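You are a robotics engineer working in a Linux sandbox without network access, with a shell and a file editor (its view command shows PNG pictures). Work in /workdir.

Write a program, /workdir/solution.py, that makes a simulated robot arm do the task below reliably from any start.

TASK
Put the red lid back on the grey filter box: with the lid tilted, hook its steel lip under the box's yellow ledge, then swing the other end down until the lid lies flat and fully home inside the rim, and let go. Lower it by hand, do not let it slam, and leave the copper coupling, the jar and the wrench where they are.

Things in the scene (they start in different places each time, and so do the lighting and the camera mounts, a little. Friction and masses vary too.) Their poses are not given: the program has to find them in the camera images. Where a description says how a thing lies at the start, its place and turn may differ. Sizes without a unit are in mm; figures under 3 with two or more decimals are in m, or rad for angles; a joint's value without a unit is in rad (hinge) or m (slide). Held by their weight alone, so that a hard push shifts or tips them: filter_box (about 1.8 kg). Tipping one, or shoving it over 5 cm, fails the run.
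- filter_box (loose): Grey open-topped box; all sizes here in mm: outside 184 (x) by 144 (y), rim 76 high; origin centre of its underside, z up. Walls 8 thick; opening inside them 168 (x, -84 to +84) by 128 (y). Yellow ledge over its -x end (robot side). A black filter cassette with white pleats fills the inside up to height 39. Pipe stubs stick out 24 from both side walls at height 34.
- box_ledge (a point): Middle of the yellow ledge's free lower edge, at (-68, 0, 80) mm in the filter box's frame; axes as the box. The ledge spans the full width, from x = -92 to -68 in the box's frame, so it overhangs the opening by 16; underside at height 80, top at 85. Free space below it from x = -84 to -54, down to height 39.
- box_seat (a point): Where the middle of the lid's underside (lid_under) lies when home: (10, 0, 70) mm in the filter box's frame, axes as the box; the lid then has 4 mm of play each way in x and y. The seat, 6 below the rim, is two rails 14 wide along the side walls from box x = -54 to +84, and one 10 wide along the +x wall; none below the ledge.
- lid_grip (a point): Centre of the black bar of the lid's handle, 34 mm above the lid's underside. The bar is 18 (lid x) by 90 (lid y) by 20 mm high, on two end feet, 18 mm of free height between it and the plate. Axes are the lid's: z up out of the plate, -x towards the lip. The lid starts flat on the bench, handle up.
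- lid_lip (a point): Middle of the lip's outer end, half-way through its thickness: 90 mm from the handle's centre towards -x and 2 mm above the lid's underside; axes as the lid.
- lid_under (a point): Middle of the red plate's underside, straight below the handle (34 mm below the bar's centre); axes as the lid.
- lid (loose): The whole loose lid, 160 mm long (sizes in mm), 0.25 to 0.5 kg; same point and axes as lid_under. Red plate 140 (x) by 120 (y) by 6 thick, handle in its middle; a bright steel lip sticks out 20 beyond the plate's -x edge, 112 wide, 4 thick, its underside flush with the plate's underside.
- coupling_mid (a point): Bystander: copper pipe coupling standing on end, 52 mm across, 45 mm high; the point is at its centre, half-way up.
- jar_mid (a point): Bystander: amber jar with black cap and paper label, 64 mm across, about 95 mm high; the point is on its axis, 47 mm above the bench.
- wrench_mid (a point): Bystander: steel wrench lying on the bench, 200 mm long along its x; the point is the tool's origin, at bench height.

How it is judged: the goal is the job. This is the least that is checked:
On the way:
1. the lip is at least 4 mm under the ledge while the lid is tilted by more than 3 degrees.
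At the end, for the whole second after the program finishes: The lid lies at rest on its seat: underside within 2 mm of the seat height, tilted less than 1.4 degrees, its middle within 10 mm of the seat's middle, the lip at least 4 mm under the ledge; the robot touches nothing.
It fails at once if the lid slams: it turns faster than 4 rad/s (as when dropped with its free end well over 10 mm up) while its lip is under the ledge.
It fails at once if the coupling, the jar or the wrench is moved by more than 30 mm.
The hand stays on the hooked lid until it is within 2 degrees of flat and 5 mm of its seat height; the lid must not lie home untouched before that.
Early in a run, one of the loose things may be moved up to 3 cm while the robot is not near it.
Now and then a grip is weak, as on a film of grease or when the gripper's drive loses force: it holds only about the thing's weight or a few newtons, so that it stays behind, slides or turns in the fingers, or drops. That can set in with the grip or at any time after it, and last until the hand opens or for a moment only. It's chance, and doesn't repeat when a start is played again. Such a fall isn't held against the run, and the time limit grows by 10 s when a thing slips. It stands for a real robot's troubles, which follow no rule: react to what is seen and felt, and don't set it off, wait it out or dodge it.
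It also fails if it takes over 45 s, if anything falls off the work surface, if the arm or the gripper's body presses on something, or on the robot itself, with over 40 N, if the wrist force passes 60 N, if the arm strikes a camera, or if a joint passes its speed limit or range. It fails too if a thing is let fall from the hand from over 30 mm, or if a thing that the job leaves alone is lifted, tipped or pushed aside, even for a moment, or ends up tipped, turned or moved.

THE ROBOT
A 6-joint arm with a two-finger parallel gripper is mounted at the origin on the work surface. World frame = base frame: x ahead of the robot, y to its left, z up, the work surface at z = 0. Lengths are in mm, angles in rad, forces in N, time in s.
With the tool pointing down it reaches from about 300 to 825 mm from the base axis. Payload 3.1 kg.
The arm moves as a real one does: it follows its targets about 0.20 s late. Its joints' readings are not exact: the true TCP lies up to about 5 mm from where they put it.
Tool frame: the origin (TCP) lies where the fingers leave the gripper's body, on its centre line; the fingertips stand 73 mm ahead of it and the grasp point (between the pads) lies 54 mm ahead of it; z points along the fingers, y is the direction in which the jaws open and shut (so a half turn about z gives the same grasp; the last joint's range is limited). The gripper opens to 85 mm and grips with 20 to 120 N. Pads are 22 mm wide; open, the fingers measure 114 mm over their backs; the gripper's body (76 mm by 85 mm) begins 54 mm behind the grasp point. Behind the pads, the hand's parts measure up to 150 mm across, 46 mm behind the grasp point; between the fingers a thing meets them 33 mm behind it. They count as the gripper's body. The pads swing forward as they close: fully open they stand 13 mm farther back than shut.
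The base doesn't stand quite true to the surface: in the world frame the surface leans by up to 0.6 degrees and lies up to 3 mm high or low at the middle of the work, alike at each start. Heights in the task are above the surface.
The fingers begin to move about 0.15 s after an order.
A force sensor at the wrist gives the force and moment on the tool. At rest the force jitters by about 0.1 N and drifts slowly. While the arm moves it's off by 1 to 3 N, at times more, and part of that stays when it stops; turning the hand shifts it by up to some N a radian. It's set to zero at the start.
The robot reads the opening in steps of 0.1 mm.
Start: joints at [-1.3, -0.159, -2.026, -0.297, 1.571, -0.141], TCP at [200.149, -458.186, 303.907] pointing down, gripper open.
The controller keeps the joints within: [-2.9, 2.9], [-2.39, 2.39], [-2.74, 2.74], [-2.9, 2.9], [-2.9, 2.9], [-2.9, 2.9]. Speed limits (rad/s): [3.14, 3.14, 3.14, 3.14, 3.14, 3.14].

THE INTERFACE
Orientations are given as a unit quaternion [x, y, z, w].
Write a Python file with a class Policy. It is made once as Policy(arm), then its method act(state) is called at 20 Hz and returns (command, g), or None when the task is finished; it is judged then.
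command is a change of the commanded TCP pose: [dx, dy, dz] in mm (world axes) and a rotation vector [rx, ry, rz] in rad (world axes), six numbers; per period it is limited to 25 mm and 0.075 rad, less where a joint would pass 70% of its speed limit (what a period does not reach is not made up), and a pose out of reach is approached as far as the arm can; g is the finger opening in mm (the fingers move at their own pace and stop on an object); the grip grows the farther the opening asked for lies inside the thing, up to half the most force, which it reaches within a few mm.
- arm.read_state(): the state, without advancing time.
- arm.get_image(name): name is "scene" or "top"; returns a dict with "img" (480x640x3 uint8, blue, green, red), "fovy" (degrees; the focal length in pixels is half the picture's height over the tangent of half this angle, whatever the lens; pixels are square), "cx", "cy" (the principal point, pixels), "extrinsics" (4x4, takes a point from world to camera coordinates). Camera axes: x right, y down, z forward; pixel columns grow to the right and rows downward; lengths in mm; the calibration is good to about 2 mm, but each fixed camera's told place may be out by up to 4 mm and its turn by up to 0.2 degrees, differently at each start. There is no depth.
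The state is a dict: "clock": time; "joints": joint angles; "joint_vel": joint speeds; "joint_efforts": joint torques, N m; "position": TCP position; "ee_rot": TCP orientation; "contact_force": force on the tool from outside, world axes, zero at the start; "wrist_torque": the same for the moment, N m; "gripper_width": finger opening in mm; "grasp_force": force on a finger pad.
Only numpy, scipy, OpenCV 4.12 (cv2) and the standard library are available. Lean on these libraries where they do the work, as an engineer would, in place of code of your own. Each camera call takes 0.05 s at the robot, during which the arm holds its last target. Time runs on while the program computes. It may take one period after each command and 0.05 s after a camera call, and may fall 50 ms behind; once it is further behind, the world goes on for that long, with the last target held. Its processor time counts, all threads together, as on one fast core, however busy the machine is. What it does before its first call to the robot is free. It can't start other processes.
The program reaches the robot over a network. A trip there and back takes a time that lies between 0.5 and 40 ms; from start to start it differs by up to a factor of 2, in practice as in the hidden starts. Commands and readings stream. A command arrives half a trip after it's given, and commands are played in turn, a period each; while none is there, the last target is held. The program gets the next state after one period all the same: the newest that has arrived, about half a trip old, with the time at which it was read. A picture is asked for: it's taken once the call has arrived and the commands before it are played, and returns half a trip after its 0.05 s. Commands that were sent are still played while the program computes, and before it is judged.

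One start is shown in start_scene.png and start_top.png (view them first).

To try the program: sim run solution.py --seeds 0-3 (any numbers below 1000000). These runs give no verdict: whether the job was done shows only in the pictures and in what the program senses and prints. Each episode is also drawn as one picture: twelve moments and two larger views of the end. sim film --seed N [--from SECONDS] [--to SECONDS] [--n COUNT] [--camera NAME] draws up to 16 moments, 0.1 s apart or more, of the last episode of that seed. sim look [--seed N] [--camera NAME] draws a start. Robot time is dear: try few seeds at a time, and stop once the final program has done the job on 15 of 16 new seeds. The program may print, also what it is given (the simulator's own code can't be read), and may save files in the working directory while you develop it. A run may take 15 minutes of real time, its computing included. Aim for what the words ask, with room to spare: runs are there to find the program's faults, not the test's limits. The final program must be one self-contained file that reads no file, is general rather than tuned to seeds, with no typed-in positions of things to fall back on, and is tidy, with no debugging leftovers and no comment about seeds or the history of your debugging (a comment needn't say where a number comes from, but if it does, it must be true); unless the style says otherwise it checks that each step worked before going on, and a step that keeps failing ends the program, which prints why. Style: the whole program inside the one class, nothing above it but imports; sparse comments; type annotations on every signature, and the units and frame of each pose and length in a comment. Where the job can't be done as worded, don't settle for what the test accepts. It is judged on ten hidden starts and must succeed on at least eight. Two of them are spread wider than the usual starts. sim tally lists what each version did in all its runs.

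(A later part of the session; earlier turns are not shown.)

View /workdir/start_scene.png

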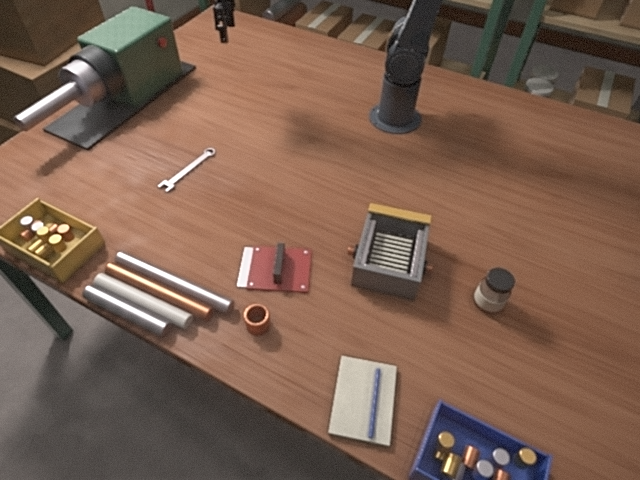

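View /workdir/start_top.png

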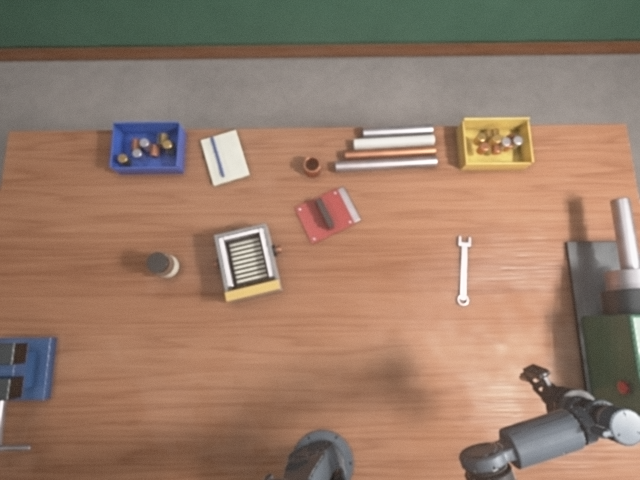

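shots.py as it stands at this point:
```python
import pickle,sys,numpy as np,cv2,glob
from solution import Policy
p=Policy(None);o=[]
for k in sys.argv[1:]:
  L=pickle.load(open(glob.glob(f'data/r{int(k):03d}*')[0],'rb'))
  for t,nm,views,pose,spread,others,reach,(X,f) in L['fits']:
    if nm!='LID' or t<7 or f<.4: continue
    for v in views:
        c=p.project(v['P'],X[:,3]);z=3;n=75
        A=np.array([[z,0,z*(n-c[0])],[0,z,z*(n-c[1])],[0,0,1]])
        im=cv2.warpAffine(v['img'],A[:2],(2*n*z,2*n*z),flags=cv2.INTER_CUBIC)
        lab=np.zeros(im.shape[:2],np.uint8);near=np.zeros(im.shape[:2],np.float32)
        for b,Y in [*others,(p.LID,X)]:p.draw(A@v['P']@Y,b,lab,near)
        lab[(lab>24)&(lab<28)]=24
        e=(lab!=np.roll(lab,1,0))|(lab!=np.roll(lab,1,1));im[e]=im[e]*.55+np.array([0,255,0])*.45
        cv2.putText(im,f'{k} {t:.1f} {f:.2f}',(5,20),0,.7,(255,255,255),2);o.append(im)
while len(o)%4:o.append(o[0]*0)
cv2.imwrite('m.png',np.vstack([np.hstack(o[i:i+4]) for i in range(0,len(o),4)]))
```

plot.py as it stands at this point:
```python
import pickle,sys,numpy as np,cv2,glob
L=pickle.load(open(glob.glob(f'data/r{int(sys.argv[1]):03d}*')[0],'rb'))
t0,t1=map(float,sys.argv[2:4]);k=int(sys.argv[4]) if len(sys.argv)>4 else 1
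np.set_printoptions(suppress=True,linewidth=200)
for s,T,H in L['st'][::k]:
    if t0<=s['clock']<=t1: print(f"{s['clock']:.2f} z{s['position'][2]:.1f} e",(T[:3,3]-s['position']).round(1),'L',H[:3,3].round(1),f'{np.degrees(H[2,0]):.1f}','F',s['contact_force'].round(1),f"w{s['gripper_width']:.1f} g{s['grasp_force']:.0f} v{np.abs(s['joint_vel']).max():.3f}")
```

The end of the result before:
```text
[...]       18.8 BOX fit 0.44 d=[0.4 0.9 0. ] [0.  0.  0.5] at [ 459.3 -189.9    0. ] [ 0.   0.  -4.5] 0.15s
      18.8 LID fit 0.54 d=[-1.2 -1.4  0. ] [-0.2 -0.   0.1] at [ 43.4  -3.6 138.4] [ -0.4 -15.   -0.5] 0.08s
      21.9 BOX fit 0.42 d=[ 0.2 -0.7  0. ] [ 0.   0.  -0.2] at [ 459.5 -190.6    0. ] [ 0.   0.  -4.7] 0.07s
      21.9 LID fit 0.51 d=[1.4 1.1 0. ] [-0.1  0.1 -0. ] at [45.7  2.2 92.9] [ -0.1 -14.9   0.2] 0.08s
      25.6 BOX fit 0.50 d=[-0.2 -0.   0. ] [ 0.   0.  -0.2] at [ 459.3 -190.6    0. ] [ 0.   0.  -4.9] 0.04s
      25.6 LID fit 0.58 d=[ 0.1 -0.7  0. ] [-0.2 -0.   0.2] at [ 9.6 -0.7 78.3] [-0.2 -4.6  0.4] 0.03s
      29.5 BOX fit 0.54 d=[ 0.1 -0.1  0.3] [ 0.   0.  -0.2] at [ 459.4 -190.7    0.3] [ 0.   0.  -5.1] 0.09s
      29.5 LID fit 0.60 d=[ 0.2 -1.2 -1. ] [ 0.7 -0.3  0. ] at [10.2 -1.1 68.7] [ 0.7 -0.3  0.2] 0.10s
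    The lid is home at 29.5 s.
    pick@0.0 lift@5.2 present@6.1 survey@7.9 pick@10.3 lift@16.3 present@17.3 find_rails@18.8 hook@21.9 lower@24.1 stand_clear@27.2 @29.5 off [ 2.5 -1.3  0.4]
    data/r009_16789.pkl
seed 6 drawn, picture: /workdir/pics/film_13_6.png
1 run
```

```bash
cd /workdir; sed -i 's/LIMIT=34/LIMIT=33.5/' inj.py
(cat solution.py wrap.py inj.py; echo "MODE=112") > dev.py; sim run dev.py --seeds 7-8
```

```text
seed 7: ran (33.86 s, 2.91 s of it while the program computed)
  peaks (forces smoothed over 0.04 s; joint_speed as a share of its limit): {'wrist_N': 4.61, 'joint_speed': 0.5}
  printed:
      0.0 BOX fit 0.65 d=[-1.6  2.1  0. ] [0.  0.  0.6] at [521.4 188.9   0. ] [  0.   0. -11.] 0.10s
      0.0 BOX fit 0.59 d=[-7.4  3.9  0. ] [0. 0. 0.] at [514.  192.8   0. ] [  0.   0. -11.] 0.11s
      0.0 LID fit 0.52 d=[-0.1  0.   0. ] [0. 0. 0.] at [  62.8 -211.9    0. ] [ 0.   0.  89.9] 0.02s
      2.6 LID fit 0.63 d=[ 0.8 -1.5  0. ] [ 0.  0. -0.] at [  63.9 -213.2    0. ] [ 0.   0.  89.9] 0.05s
      4.9 LID fit 0.65 d=[-0.2 -0.6  0. ] [0.1 0.  0.3] at [  64.1 -213.7    0. ] [ 0.1  0.1 90.1] 0.05s
    STAGED DROP 7.0417
    WEAK 7.2417 0.7500183954834938
    Attempt 1, at 7.6 s: the lid slipped out of the fingers.
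      10.9 LID fit 0.45 d=[ 0.1 -5.5  3.6] [ 0.4  0.  -1.9] at [ 61.1 -28.   73.6] [ 0.4  0.1 12.5] 0.28s
      10.9 LID fit 0.46 d=[ 3.6 -3.3 -8.2] [ 0.1  0.2 -1.8] at [ 61.5 -27.7  75.8] [ 0.   0.2 12.5] 0.22s
      10.9 LID fit 0.38 d=[ 4.1 -2.5 -9. ] [-10.4  -1.1  -1.2] at [ 61.1 -27.6  79. ] [ 4.  -0.5 13. ] 0.31s
      10.9 LID fit 0.37 d=[  2.7  -3.  -10.8] [  0.3 -10.2  -1.8] at [ 59.8 -28.3  77.2] [-0.4  4.1 12.6] 0.33s
      10.9 LID fit 0.46 d=[0.3 0.1 1.2] [-0.2  0.2  0. ] at [ 61.4 -27.8  74.8] [ 0.2  0.2 12.5] 0.12s
      10.9 BOX fit 0.57 d=[23.2  7.6  0. ] [ 0.   0.  -0.1] at [542.5 197.7   0. ] [  0.    0.  -11.1] 0.16s
      16.9 LID fit 0.59 d=[-0.1 -0.2  0. ] [-0. -0.  0.] at [ 40.  -39.9  74.8] [ 0.2  0.2 12.6] 0.06s
      18.9 LID fit 0.61 d=[ 0.9 -0.2  0. ] [0.1 0.  0.2] at [ 41.1 -39.9  74.8] [ 0.2  0.2 12.8] 0.07s
      20.4 BOX fit 0.49 d=[0.3 0.4 0. ] [0.  0.  0.3] at [542.8 198.2   0. ] [  0.    0.  -10.7] 0.10s
      20.4 LID fit 0.62 d=[-1.3  0.4  0. ] [ 0.7 -0.1 -0.1] at [ 43.8  -1.  138.9] [  0.6 -15.1  -0.3] 0.07s
      23.4 BOX fit 0.54 d=[-0.8  0.3  0. ] [ 0.   0.  -0.1] at [542.  198.5   0. ] [  0.    0.  -10.8] 0.05s
      23.4 LID fit 0.62 d=[ 2.3 -0.   0. ] [-0.   0.1 -0. ] at [47.8  0.1 92.4] [ -0.  -14.8   0. ] 0.08s
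      27.1 BOX fit 0.54 d=[ 0.3 -0.4  0. ] [ 0.   0.  -0.2] at [542.3 198.1   0. ] [  0.    0.  -11.1] 0.05s
      27.1 LID fit 0.63 d=[-0.1  0.4  0. ] [ 0.  -0.   0.2] at [ 8.8  0.9 78.6] [ 0.1 -4.6  0.4] 0.05s
      32.1 BOX fit 0.55 d=[-0.2 -0.   0.4] [0.  0.  0.1] at [542.1 198.    0.4] [  0.   0. -11.] 0.12s
      32.1 LID fit 0.63 d=[ 0.8  1.5 -0.8] [ 0.5 -0.3  0.4] at [10.6  1.7 68.8] [ 0.5 -0.3  0.3] 0.16s
    The lid is home at 32.1 s.
    pick@0.0 lift@4.9 present@5.9 survey@7.6 pick@10.9 lift@18.9 present@19.3 find_rails@20.4 hook@23.4 lower@25.6 stand_clear@28.8 @32.1 off [1.8 0.6 0.2]
    data/r011_18119.pkl
seed 8: ran (32.02 s, 2.77 s of it while the program computed)
  peaks (forces smoothed over 0.04 s; joint_speed as a share of its limit): {'wrist_N': 7.1, 'joint_speed': 0.57}
  printed:
      0.0 BOX fit 0.67 d=[-4. -0.  0.] [0.  0.  0.3] at [ 507.1 -108.7    0. ] [ 0.   0.  11.5] 0.10s
      0.0 BOX fit 0.55 d=[3.7 1.2 0. ] [0.  0.  0.2] at [ 510.8 -107.6    0. ] [ 0.   0.  11.7] 0.09s
      0.0 LID fit 0.55 d=[ 0.1 -0.   0. ] [ 0.  0. -0.] at [ 97.2 227.8   0. ] [ 0.   0.  19.6] 0.02s
      3.8 LID fit 0.53 d=[17.5  5.2  0. ] [0.  0.  0.4] at [115.4 229.3   0. ] [ 0.  0. 20.] 0.05s
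      6.1 LID fit 0.50 d=[1.4 0.8 0. ] [0.2 0.  0.5] at [117.1 229.1   0. ] [ 0.1  0.1 20.4] 0.06s
    STAGED DROP 7.925
    WEAK 8.125 0.6066007213667035
    Attempt 1, at 8.5 s: the lid slipped out of the fingers.
      11.6 LID fit 0.43 d=[-2.7  1.9 -0.7] [ 0.9  2.7 -1.4] at [44.6 -0.4 83.3] [ 0.9  2.7 -0. ] 0.16s
      11.6 LID fit 0.50 d=[-2.6  1.9  3.2] [ 0.9 -1.8 -1.4] at [46.7 -2.3 73.2] [ 0.9 -1.8  0. ] 0.16s
      11.6 LID fit 0.42 d=[-1.7  1.2 -4.1] [14.6  2.9 -1.2] at [44.8 -0.6 83.9] [ 0.2  2.8 -0.2] 0.30s
      11.6 LID fit 0.47 d=[-1.5  0.6 -7.3] [ 1.5 -8.5 -1.8] at [44.9 -1.3 80.7] [ 1.2  5.8 -0.6] 0.25s
      11.6 LID fit 0.51 d=[-0.1  0.   0. ] [ 0.   0.  -0.1] at [46.6 -2.2 73.2] [ 0.9 -1.8 -0. ] 0.07s
      11.6 BOX fit 0.50 d=[0.7 0.6 0. ] [0.  0.  0.1] at [ 508.9 -107.7    0. ] [ 0.   0.  11.8] 0.10s
      15.6 LID fit 0.45 d=[-0.9  1.4  0. ] [-0.   0.   0.2] at [45.1 -1.2 73.2] [ 0.9 -1.8  0.1] 0.11s
      17.7 LID fit 0.38 d=[0.8 2.9 0. ] [0.4 0.1 0.4] at [46.4  1.  73.2] [ 1.2 -1.7  0.5] 0.11s
      19.2 BOX fit 0.34 d=[-0.  -0.2  0. ] [0.  0.  0.2] at [ 508.9 -107.9    0. ] [ 0.  0. 12.] 0.07s
      19.2 LID fit 0.45 d=[-0.8 -4.4  0. ] [-1.2 -0.1 -0.3] at [ 43.4  -4.  138.1] [ -1.3 -15.   -0.7] 0.06s
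      22.1 BOX fit 0.30 d=[-0.2  1.3  0. ] [0.  0.  0.2] at [ 508.7 -106.6    0. ] [ 0.   0.  12.2] 0.06s
      22.1 LID fit 0.35 d=[ 2.3 -0.1  0. ] [-0.2  0.  -0. ] at [46.6 -2.1 92.6] [ -0.2 -14.9  -0.3] 0.06s
      25.8 BOX fit 0.38 d=[-0.  -1.4  0. ] [ 0.   0.  -0.7] at [ 508.6 -108.     0. ] [ 0.   0.  11.5] 0.05s
      25.8 LID fit 0.42 d=[-2.6  1.2  0. ] [-0.1 -0.   0.3] at [ 7.3  3.2 78.1] [-0.1 -4.6  1. ] 0.08s
      30.2 BOX fit 0.43 d=[ 0.   0.1 -0.9] [0.  0.  0.1] at [ 508.6 -107.8   -0.9] [ 0.   0.  11.5] 0.13s
      30.2 LID fit 0.51 d=[ 3.4 -1.6 -1.1] [ 1.3 -0.6  0.2] at [12.9 -2.4 69.9] [ 1.3 -0.6  0.1] 0.17s
    The lid is home at 30.2 s.
    pick@0.0 lift@6.1 present@7.1 survey@8.5 pick@11.6 lift@17.7 present@18.2 find_rails@19.2 hook@22.1 lower@24.3 stand_clear@27.7 @30.2 off [-0.4 -0.4 -0.2]
    data/r010_18118.pkl
seed 7 drawn, picture: /workdir/pics/film_15_7.png
seed 8 drawn, picture: /workdir/pics/film_15_8.png
2 run
```

```bash
cd /workdir; sed -i "s/t<7 or f<.4/t<17/" shots.py; python3 shots.py 10; python3 plot.py 10 21 28 3; (cat solution.py wrap.py inj.py; echo "MODE=158") > dev.py; sim run dev.py --seeds 7
```

View /workdir/m.png

```text
21.12 z183.6 e [ 0.   0.2 -3.2] L [44.9 -0.2 96.4] 14.8 F [-1.4  0.7 -4. ] w16.9 g60 v0.042
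21.27 z181.8 e [ 0.   0.2 -3.2] L [44.8 -0.2 94.6] 14.8 F [-1.   0.5 -4. ] w16.9 g60 v0.042
21.43 z180.3 e [-0.1  0.2 -3.5] L [45.  -0.3 93.1] 14.9 F [-1.6  0.9 -2.1] w16.9 g60 v0.053
21.57 z179.7 e [-0.3  0.1  2.4] L [45.6 -0.7 92.3] 15.0 F [-2.1  1.2  3.3] w16.9 g61 v0.036
21.73 z179.5 e [-0.4  0.1  2.5] L [45.7 -0.7 92.2] 15.0 F [-2.4  1.3  3.7] w16.9 g61 v0.002
21.88 z179.7 e [-0.   0.   2.4] L [45.3 -0.5 92.3] 14.9 F [-0.2  0.5  3. ] w16.9 g61 v0.048
22.02 z179.8 e [ 0.4 -0.1  2.2] L [44.6 -0.1 92.4] 14.8 F [-0.4  0.3  0.3] w16.9 g60 v0.022
22.33 z180.4 e [-0.1 -0.4  1.8] L [46.5 -2.  92.9] 14.7 F [-1.2  0.5 -3.6] w16.9 g60 v0.004
22.48 z181.0 e [-3.7 -0.6  1.6] L [46.6 -2.  93.6] 14.8 F [-1.   0.7 -4.3] w16.9 g60 v0.020
22.63 z183.4 e [-9.1 -0.8 -0.3] L [46.7 -2.3 96.1] 15.0 F [-0.7  0.8 -3.8] w16.9 g60 v0.062
22.78 z183.3 e [-8.1 -0.7  0.3] L [42.  -1.5 95.9] 14.9 F [-0.9  0.2 -4.4] w16.9 g60 v0.098
22.93 z183.6 e [-4.2 -0.3  0.1] L [37.2 -0.8 96.2] 14.9 F [-1.   0.7 -4. ] w16.9 g60 v0.076
23.08 z183.8 e [-1.3 -0.1 -0.1] L [34.3 -0.3 96.4] 14.9 F [-1.2  0.6 -4. ] w16.9 g60 v0.032
23.23 z183.8 e [-1.1 -0.2 -0.3] L [33.3 -0.1 96.4] 14.8 F [-0.9  0.6 -4. ] w16.9 g60 v0.009
23.38 z183.6 e [-3.7 -0.8 -1. ] L [32.8 -0.  96.2] 14.8 F [-0.9  0.7 -4.1] w16.9 g60 v0.016
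23.53 z182.7 e [-7.3 -1.8 -1.6] L [30.8  0.2 95.3] 14.7 F [-0.9  0.4 -4.1] w16.9 g60 v0.052
23.68 z181.0 e [-9.5 -2.4 -1.5] L [26.6  0.5 93.5] 14.6 F [-1.1  0.8 -4.2] w16.9 g60 v0.096
23.83 z180.2 e [-9.1 -2.  -2.1] L [21.6  0.1 92.8] 14.7 F [-0.6  0.2 -4.5] w16.9 g60 v0.117
23.98 z179.0 e [-6.1 -1.3 -1.5] L [16.2  0.  91.6] 14.8 F [-1.1  0.5 -4.1] w16.9 g60 v0.098
24.13 z178.1 e [-2.5 -0.5 -0.6] L [12.2  0.  90.7] 14.8 F [-1.2  0.4 -4.1] w16.9 g60 v0.059
24.28 z177.6 e [-0.7 -0.1 -0.2] L [10.4 -0.  90.2] 14.8 F [-1.   0.7 -4. ] w16.9 g60 v0.019
24.43 z177.5 e [ 0.6  0.1 -0.5] L [ 9.9  0.  90.1] 14.8 F [-1.   0.7 -4.1] w16.9 g60 v0.003
24.58 z177.6 e [ 2.6  0.5 -1.7] L [ 9.9  0.  90.2] 14.8 F [-1.   0.7 -4.1] w16.9 g60 v0.001
24.73 z174.1 e [ 6.9  1.6 -0.1] L [ 6.8  0.1 86.4] 13.8 F [-1.9  0.5 -5. ] w16.9 g60 v0.193
24.88 z174.7 e [ 6.5  2.2 -2.5] L [ 8.3 -0.8 86.4] 12.5 F [-1.   0.7 -3.4] w16.9 g60 v0.304
25.03 z174.5 e [ 6.1  1.9 -4.2] L [ 9.1 -0.7 85.7] 10.8 F [-0.6  1.  -3.9] w16.9 g60 v0.334
25.18 z174.4 e [ 5.1  1.8 -5.5] L [ 9.6 -0.9 85. ] 8.9 F [-0.8  0.5 -3.6] w16.9 g60 v0.337
25.33 z172.8 e [ 3.5  1.4 -4.6] L [ 9.5 -0.8 83.1] 7.1 F [-0.7  0.7 -3.4] w16.9 g60 v0.278
25.48 z170.5 e [ 1.5  0.7 -2.4] L [ 9.4 -0.5 80.5] 5.6 F [-0.8  1.1 -3.5] w16.9 g60 v0.166
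25.63 z169.0 e [ 0.4  0.2 -0.9] L [ 9.3 -0.2 78.9] 4.8 F [-0.8  0.7 -3.1] w16.9 g60 v0.058
25.78 z168.4 e [ 0.2  0.1 -0.2] L [ 9.3 -0.  78.2] 4.6 F [-1.   0.6 -3.3] w16.9 g60 v0.015
26.12 z168.1 e [ 0.9 -0.1 -0.4] L [ 7.3  3.2 78. ] 4.5 F [-1.   0.7 -3.2] w16.9 g60 v0.003
26.27 z167.9 e [ 2.9 -0.4 -1.3] L [ 7.3  3.1 77.8] 4.4 F [-1.1  0.6 -3.3] w16.9 g60 v0.055
26.42 z167.3 e [ 5.  -0.7 -2.3] L [ 7.6  2.6 77. ] 3.7 F [-0.8  0.8 -3.1] w16.9 g60 v0.145
26.57 z166.1 e [ 4.7 -0.6 -2.2] L [ 8.2  1.8 75.7] 2.6 F [-1.1  1.1 -3.2] w16.9 g60 v0.215
26.72 z164.8 e [ 2.8 -0.4 -1.4] L [ 8.9  0.9 74.4] 1.3 F [-0.9  1.  -2.8] w16.9 g60 v0.182
26.87 z163.9 e [ 0.9 -0.1 -0.5] L [ 9.3  0.3 73.5] 0.5 F [-0.9  1.1 -2.9] w16.9 g60 v0.096
27.02 z163.5 e [ 0.2 -0.  -1.6] L [ 9.5  0.1 73.1] 0.1 F [-0.9  0.8 -2.8] w16.9 g60 v0.025
27.17 z162.8 e [ 0.1 -0.  -2.3] L [ 9.4  0.1 72.3] 0.0 F [-0.8  0.8 -2.7] w16.9 g60 v0.018
27.32 z161.1 e [ 0.3 -0.1 -2.1] L [ 8.9  0.3 70.6] -0.2 F [-0.6  0.9 -3.1] w16.9 g60 v0.023
27.47 z160.6 e [-0.3  0.1 -3.1] L [ 9.7 -0.2 70.1] -0.0 F [-1.1  1.2 -1.2] w16.9 g60 v0.045
27.62 z160.4 e [-1.2  0.5 -4.4] L [10.8 -0.9 69.9] 0.1 F [-1.5  1.   1.3] w16.9 g60 v0.045
27.77 z160.1 e [-0.4  0.2  0.3] L [11.7 -1.4 69.6] 0.3 F [-4.2  2.3  7.1] w16.9 g61 v0.019
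27.92 z160.0 e [-0.4  0.1  0.3] L [11.7 -1.4 69.5] 0.3 F [-2.  -0.2  1.5] w18.3 g0 v0.105
seed 7: ran (44.49 s, 4.42 s of it while the program computed)
  peaks (forces smoothed over 0.04 s; joint_speed as a share of its limit): {'wrist_N': 5.72, 'joint_speed': 0.51}
  printed:
      0.0 BOX fit 0.65 d=[-1.6  2.1  0. ] [0.  0.  0.6] at [521.4 188.9   0. ] [  0.   0. -11.] 0.10s
      0.0 BOX fit 0.59 d=[-7.4  3.9  0. ] [0. 0. 0.] at [514.  192.8   0. ] [  0.   0. -11.] 0.11s
      0.0 LID fit 0.52 d=[-0.1  0.   0. ] [0. 0. 0.] at [  62.8 -211.9    0. ] [ 0.   0.  89.9] 0.02s
      2.6 LID fit 0.63 d=[ 0.8 -1.5  0. ] [ 0.  0. -0.] at [  63.9 -213.2    0. ] [ 0.   0.  89.9] 0.05s
      4.9 LID fit 0.65 d=[-0.2 -0.6  0. ] [0.1 0.  0.3] at [  64.1 -213.7    0. ] [ 0.1  0.1 90.1] 0.05s
    STAGED DROP 6.7417
    WEAK 6.9417 0.7518989033997059
    Attempt 1, at 7.3 s: the lid slipped out of the fingers.
      10.6 LID fit 0.55 d=[-0.1 -0.7 -0.3] [0.  0.4 0.4] at [  81.6 -164.8   -0.3] [ 0.   0.4 -7.4] 0.12s
      10.6 LID fit 0.45 d=[ 0.1 -0.9 -0.5] [-0.2  0.1  0.4] at [  81.8 -164.9   -0.5] [ -0.1  -0.3 172.6] 0.16s
      10.6 LID fit 0.26 d=[ 1.5 -0.4 -8.4] [-1.5 -3.   0.3] at [  70.6 -167.5   56.6] [-0.7 11.4 -7.4] 0.26s
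      10.6 LID fit 0.32 d=[ 3.3 -0.5 -6.8] [ 0.3 11.  -0.4] at [  77.2 -166.    33.2] [ -1.2 -23.4  -8. ] 0.26s
      10.6 LID fit 0.56 d=[-0.  -0.2 -0.1] [-0.   0.3 -0.1] at [  81.6 -165.    -0.5] [ 0.   0.7 -7.5] 0.10s
      10.6 BOX fit 0.62 d=[23.1  7.9  0. ] [0. 0. 0.] at [542.3 198.    0. ] [  0.   0. -11.] 0.14s
      15.9 LID fit 0.62 d=[ 0.1 -0.2  0. ] [-0. -0.  0.] at [  60.6 -177.4   -0.5] [ 0.   0.7 -7.5] 0.06s
      18.2 LID fit 0.64 d=[ 2.2 -0.5  0. ] [0.1 0.  0.1] at [  63.1 -177.7   -0.5] [ 0.1  0.6 -7.4] 0.06s
    Attempt 2, at 19.0 s: the lid slipped out of the fingers.
      22.0 LID fit 0.57 d=[ 0.  -0.3 -0.2] [0.2 0.5 0.1] at [  57.7 -179.1   -0.2] [ 0.3  0.5 -9. ] 0.09s
      22.0 LID fit 0.47 d=[ 0.1 -0.6 -1.2] [-0.2  0.2  0.1] at [  57.8 -179.3   -1.2] [ -0.4  -0.3 171. ] 0.12s
      22.0 LID fit 0.26 d=[ 1.4 -0.  -8.1] [-2.  -2.9 -0.1] at [  46.7 -181.8   56.9] [-1.1 11.6 -8.8] 0.33s
      22.0 LID fit 0.25 d=[ 3.  -1.7 -4.5] [ 2.  -2.1 -0.8] at [  48.6 -183.2   60.5] [-12.5  -1.2  -9.5] 0.33s
      22.0 LID fit 0.57 d=[ 0.  -0.1 -0.2] [-0.1  0.1  0.1] at [  57.8 -179.2   -0.4] [ 0.2  0.6 -8.9] 0.08s
      22.0 BOX fit 0.62 d=[0.  0.1 0. ] [0. 0. 0.] at [542.4 198.1   0. ] [  0.   0. -11.] 0.14s
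      26.2 LID fit 0.62 d=[ 0.1 -0.3  0. ] [-0.  -0.  -0.1] at [  57.8 -179.5   -0.4] [ 0.2  0.6 -9. ] 0.06s
      28.6 LID fit 0.64 d=[ 1.9 -0.4  0. ] [0.1 0.  0.1] at [  60.  -179.8   -0.4] [ 0.2  0.5 -8.9] 0.08s
      30.9 BOX fit 0.50 d=[0.2 0.1 0. ] [0.  0.  0.1] at [542.6 198.2   0. ] [  0.    0.  -10.9] 0.10s
      30.9 LID fit 0.62 d=[-1.1  0.7  0. ] [ 0.4 -0.2  0.1] at [ 44.    0.  139.4] [  0.4 -15.2  -0. ] 0.10s
      34.0 BOX fit 0.56 d=[-0.8  0.3  0. ] [0. 0. 0.] at [541.8 198.4   0. ] [  0.    0.  -10.9] 0.06s
      34.0 LID fit 0.63 d=[ 1.5 -0.   0. ] [ 0.  0. -0.] at [47.   0.  92.5] [  0.  -14.9  -0.1] 0.08s
      37.7 BOX fit 0.55 d=[ 0.2 -0.2  0. ] [ 0.   0.  -0.3] at [542.  198.2   0. ] [  0.    0.  -11.1] 0.06s
      37.7 LID fit 0.64 d=[-0.1  0.5  0. ] [-0.1 -0.   0.2] at [ 8.9  0.8 78.6] [-0.1 -4.6  0.4] 0.04s
      42.7 BOX fit 0.56 d=[ 0.2 -0.3  0.5] [0.  0.  0.2] at [542.2 197.9   0.5] [  0.   0. -11.] 0.11s
      42.7 LID fit 0.63 d=[ 0.5  1.3 -1.1] [ 0.2 -0.4  0.4] at [10.   1.6 68.4] [ 0.2 -0.4  0.2] 0.19s
    The lid is home at 42.7 s.
    pick@0.0 lift@4.9 present@5.9 survey@7.3 pick@10.6 lift@18.2 survey@19.0 pick@22.0 lift@28.6 present@29.6 find_rails@30.9 hook@34.0 lower@36.2 stand_clear@39.4 @42.7 off [ 2.2  0.8 -0.5]
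    data/r012_21010.pkl
seed 7 drawn, picture: /workdir/pics/film_16_7.png
1 run
```

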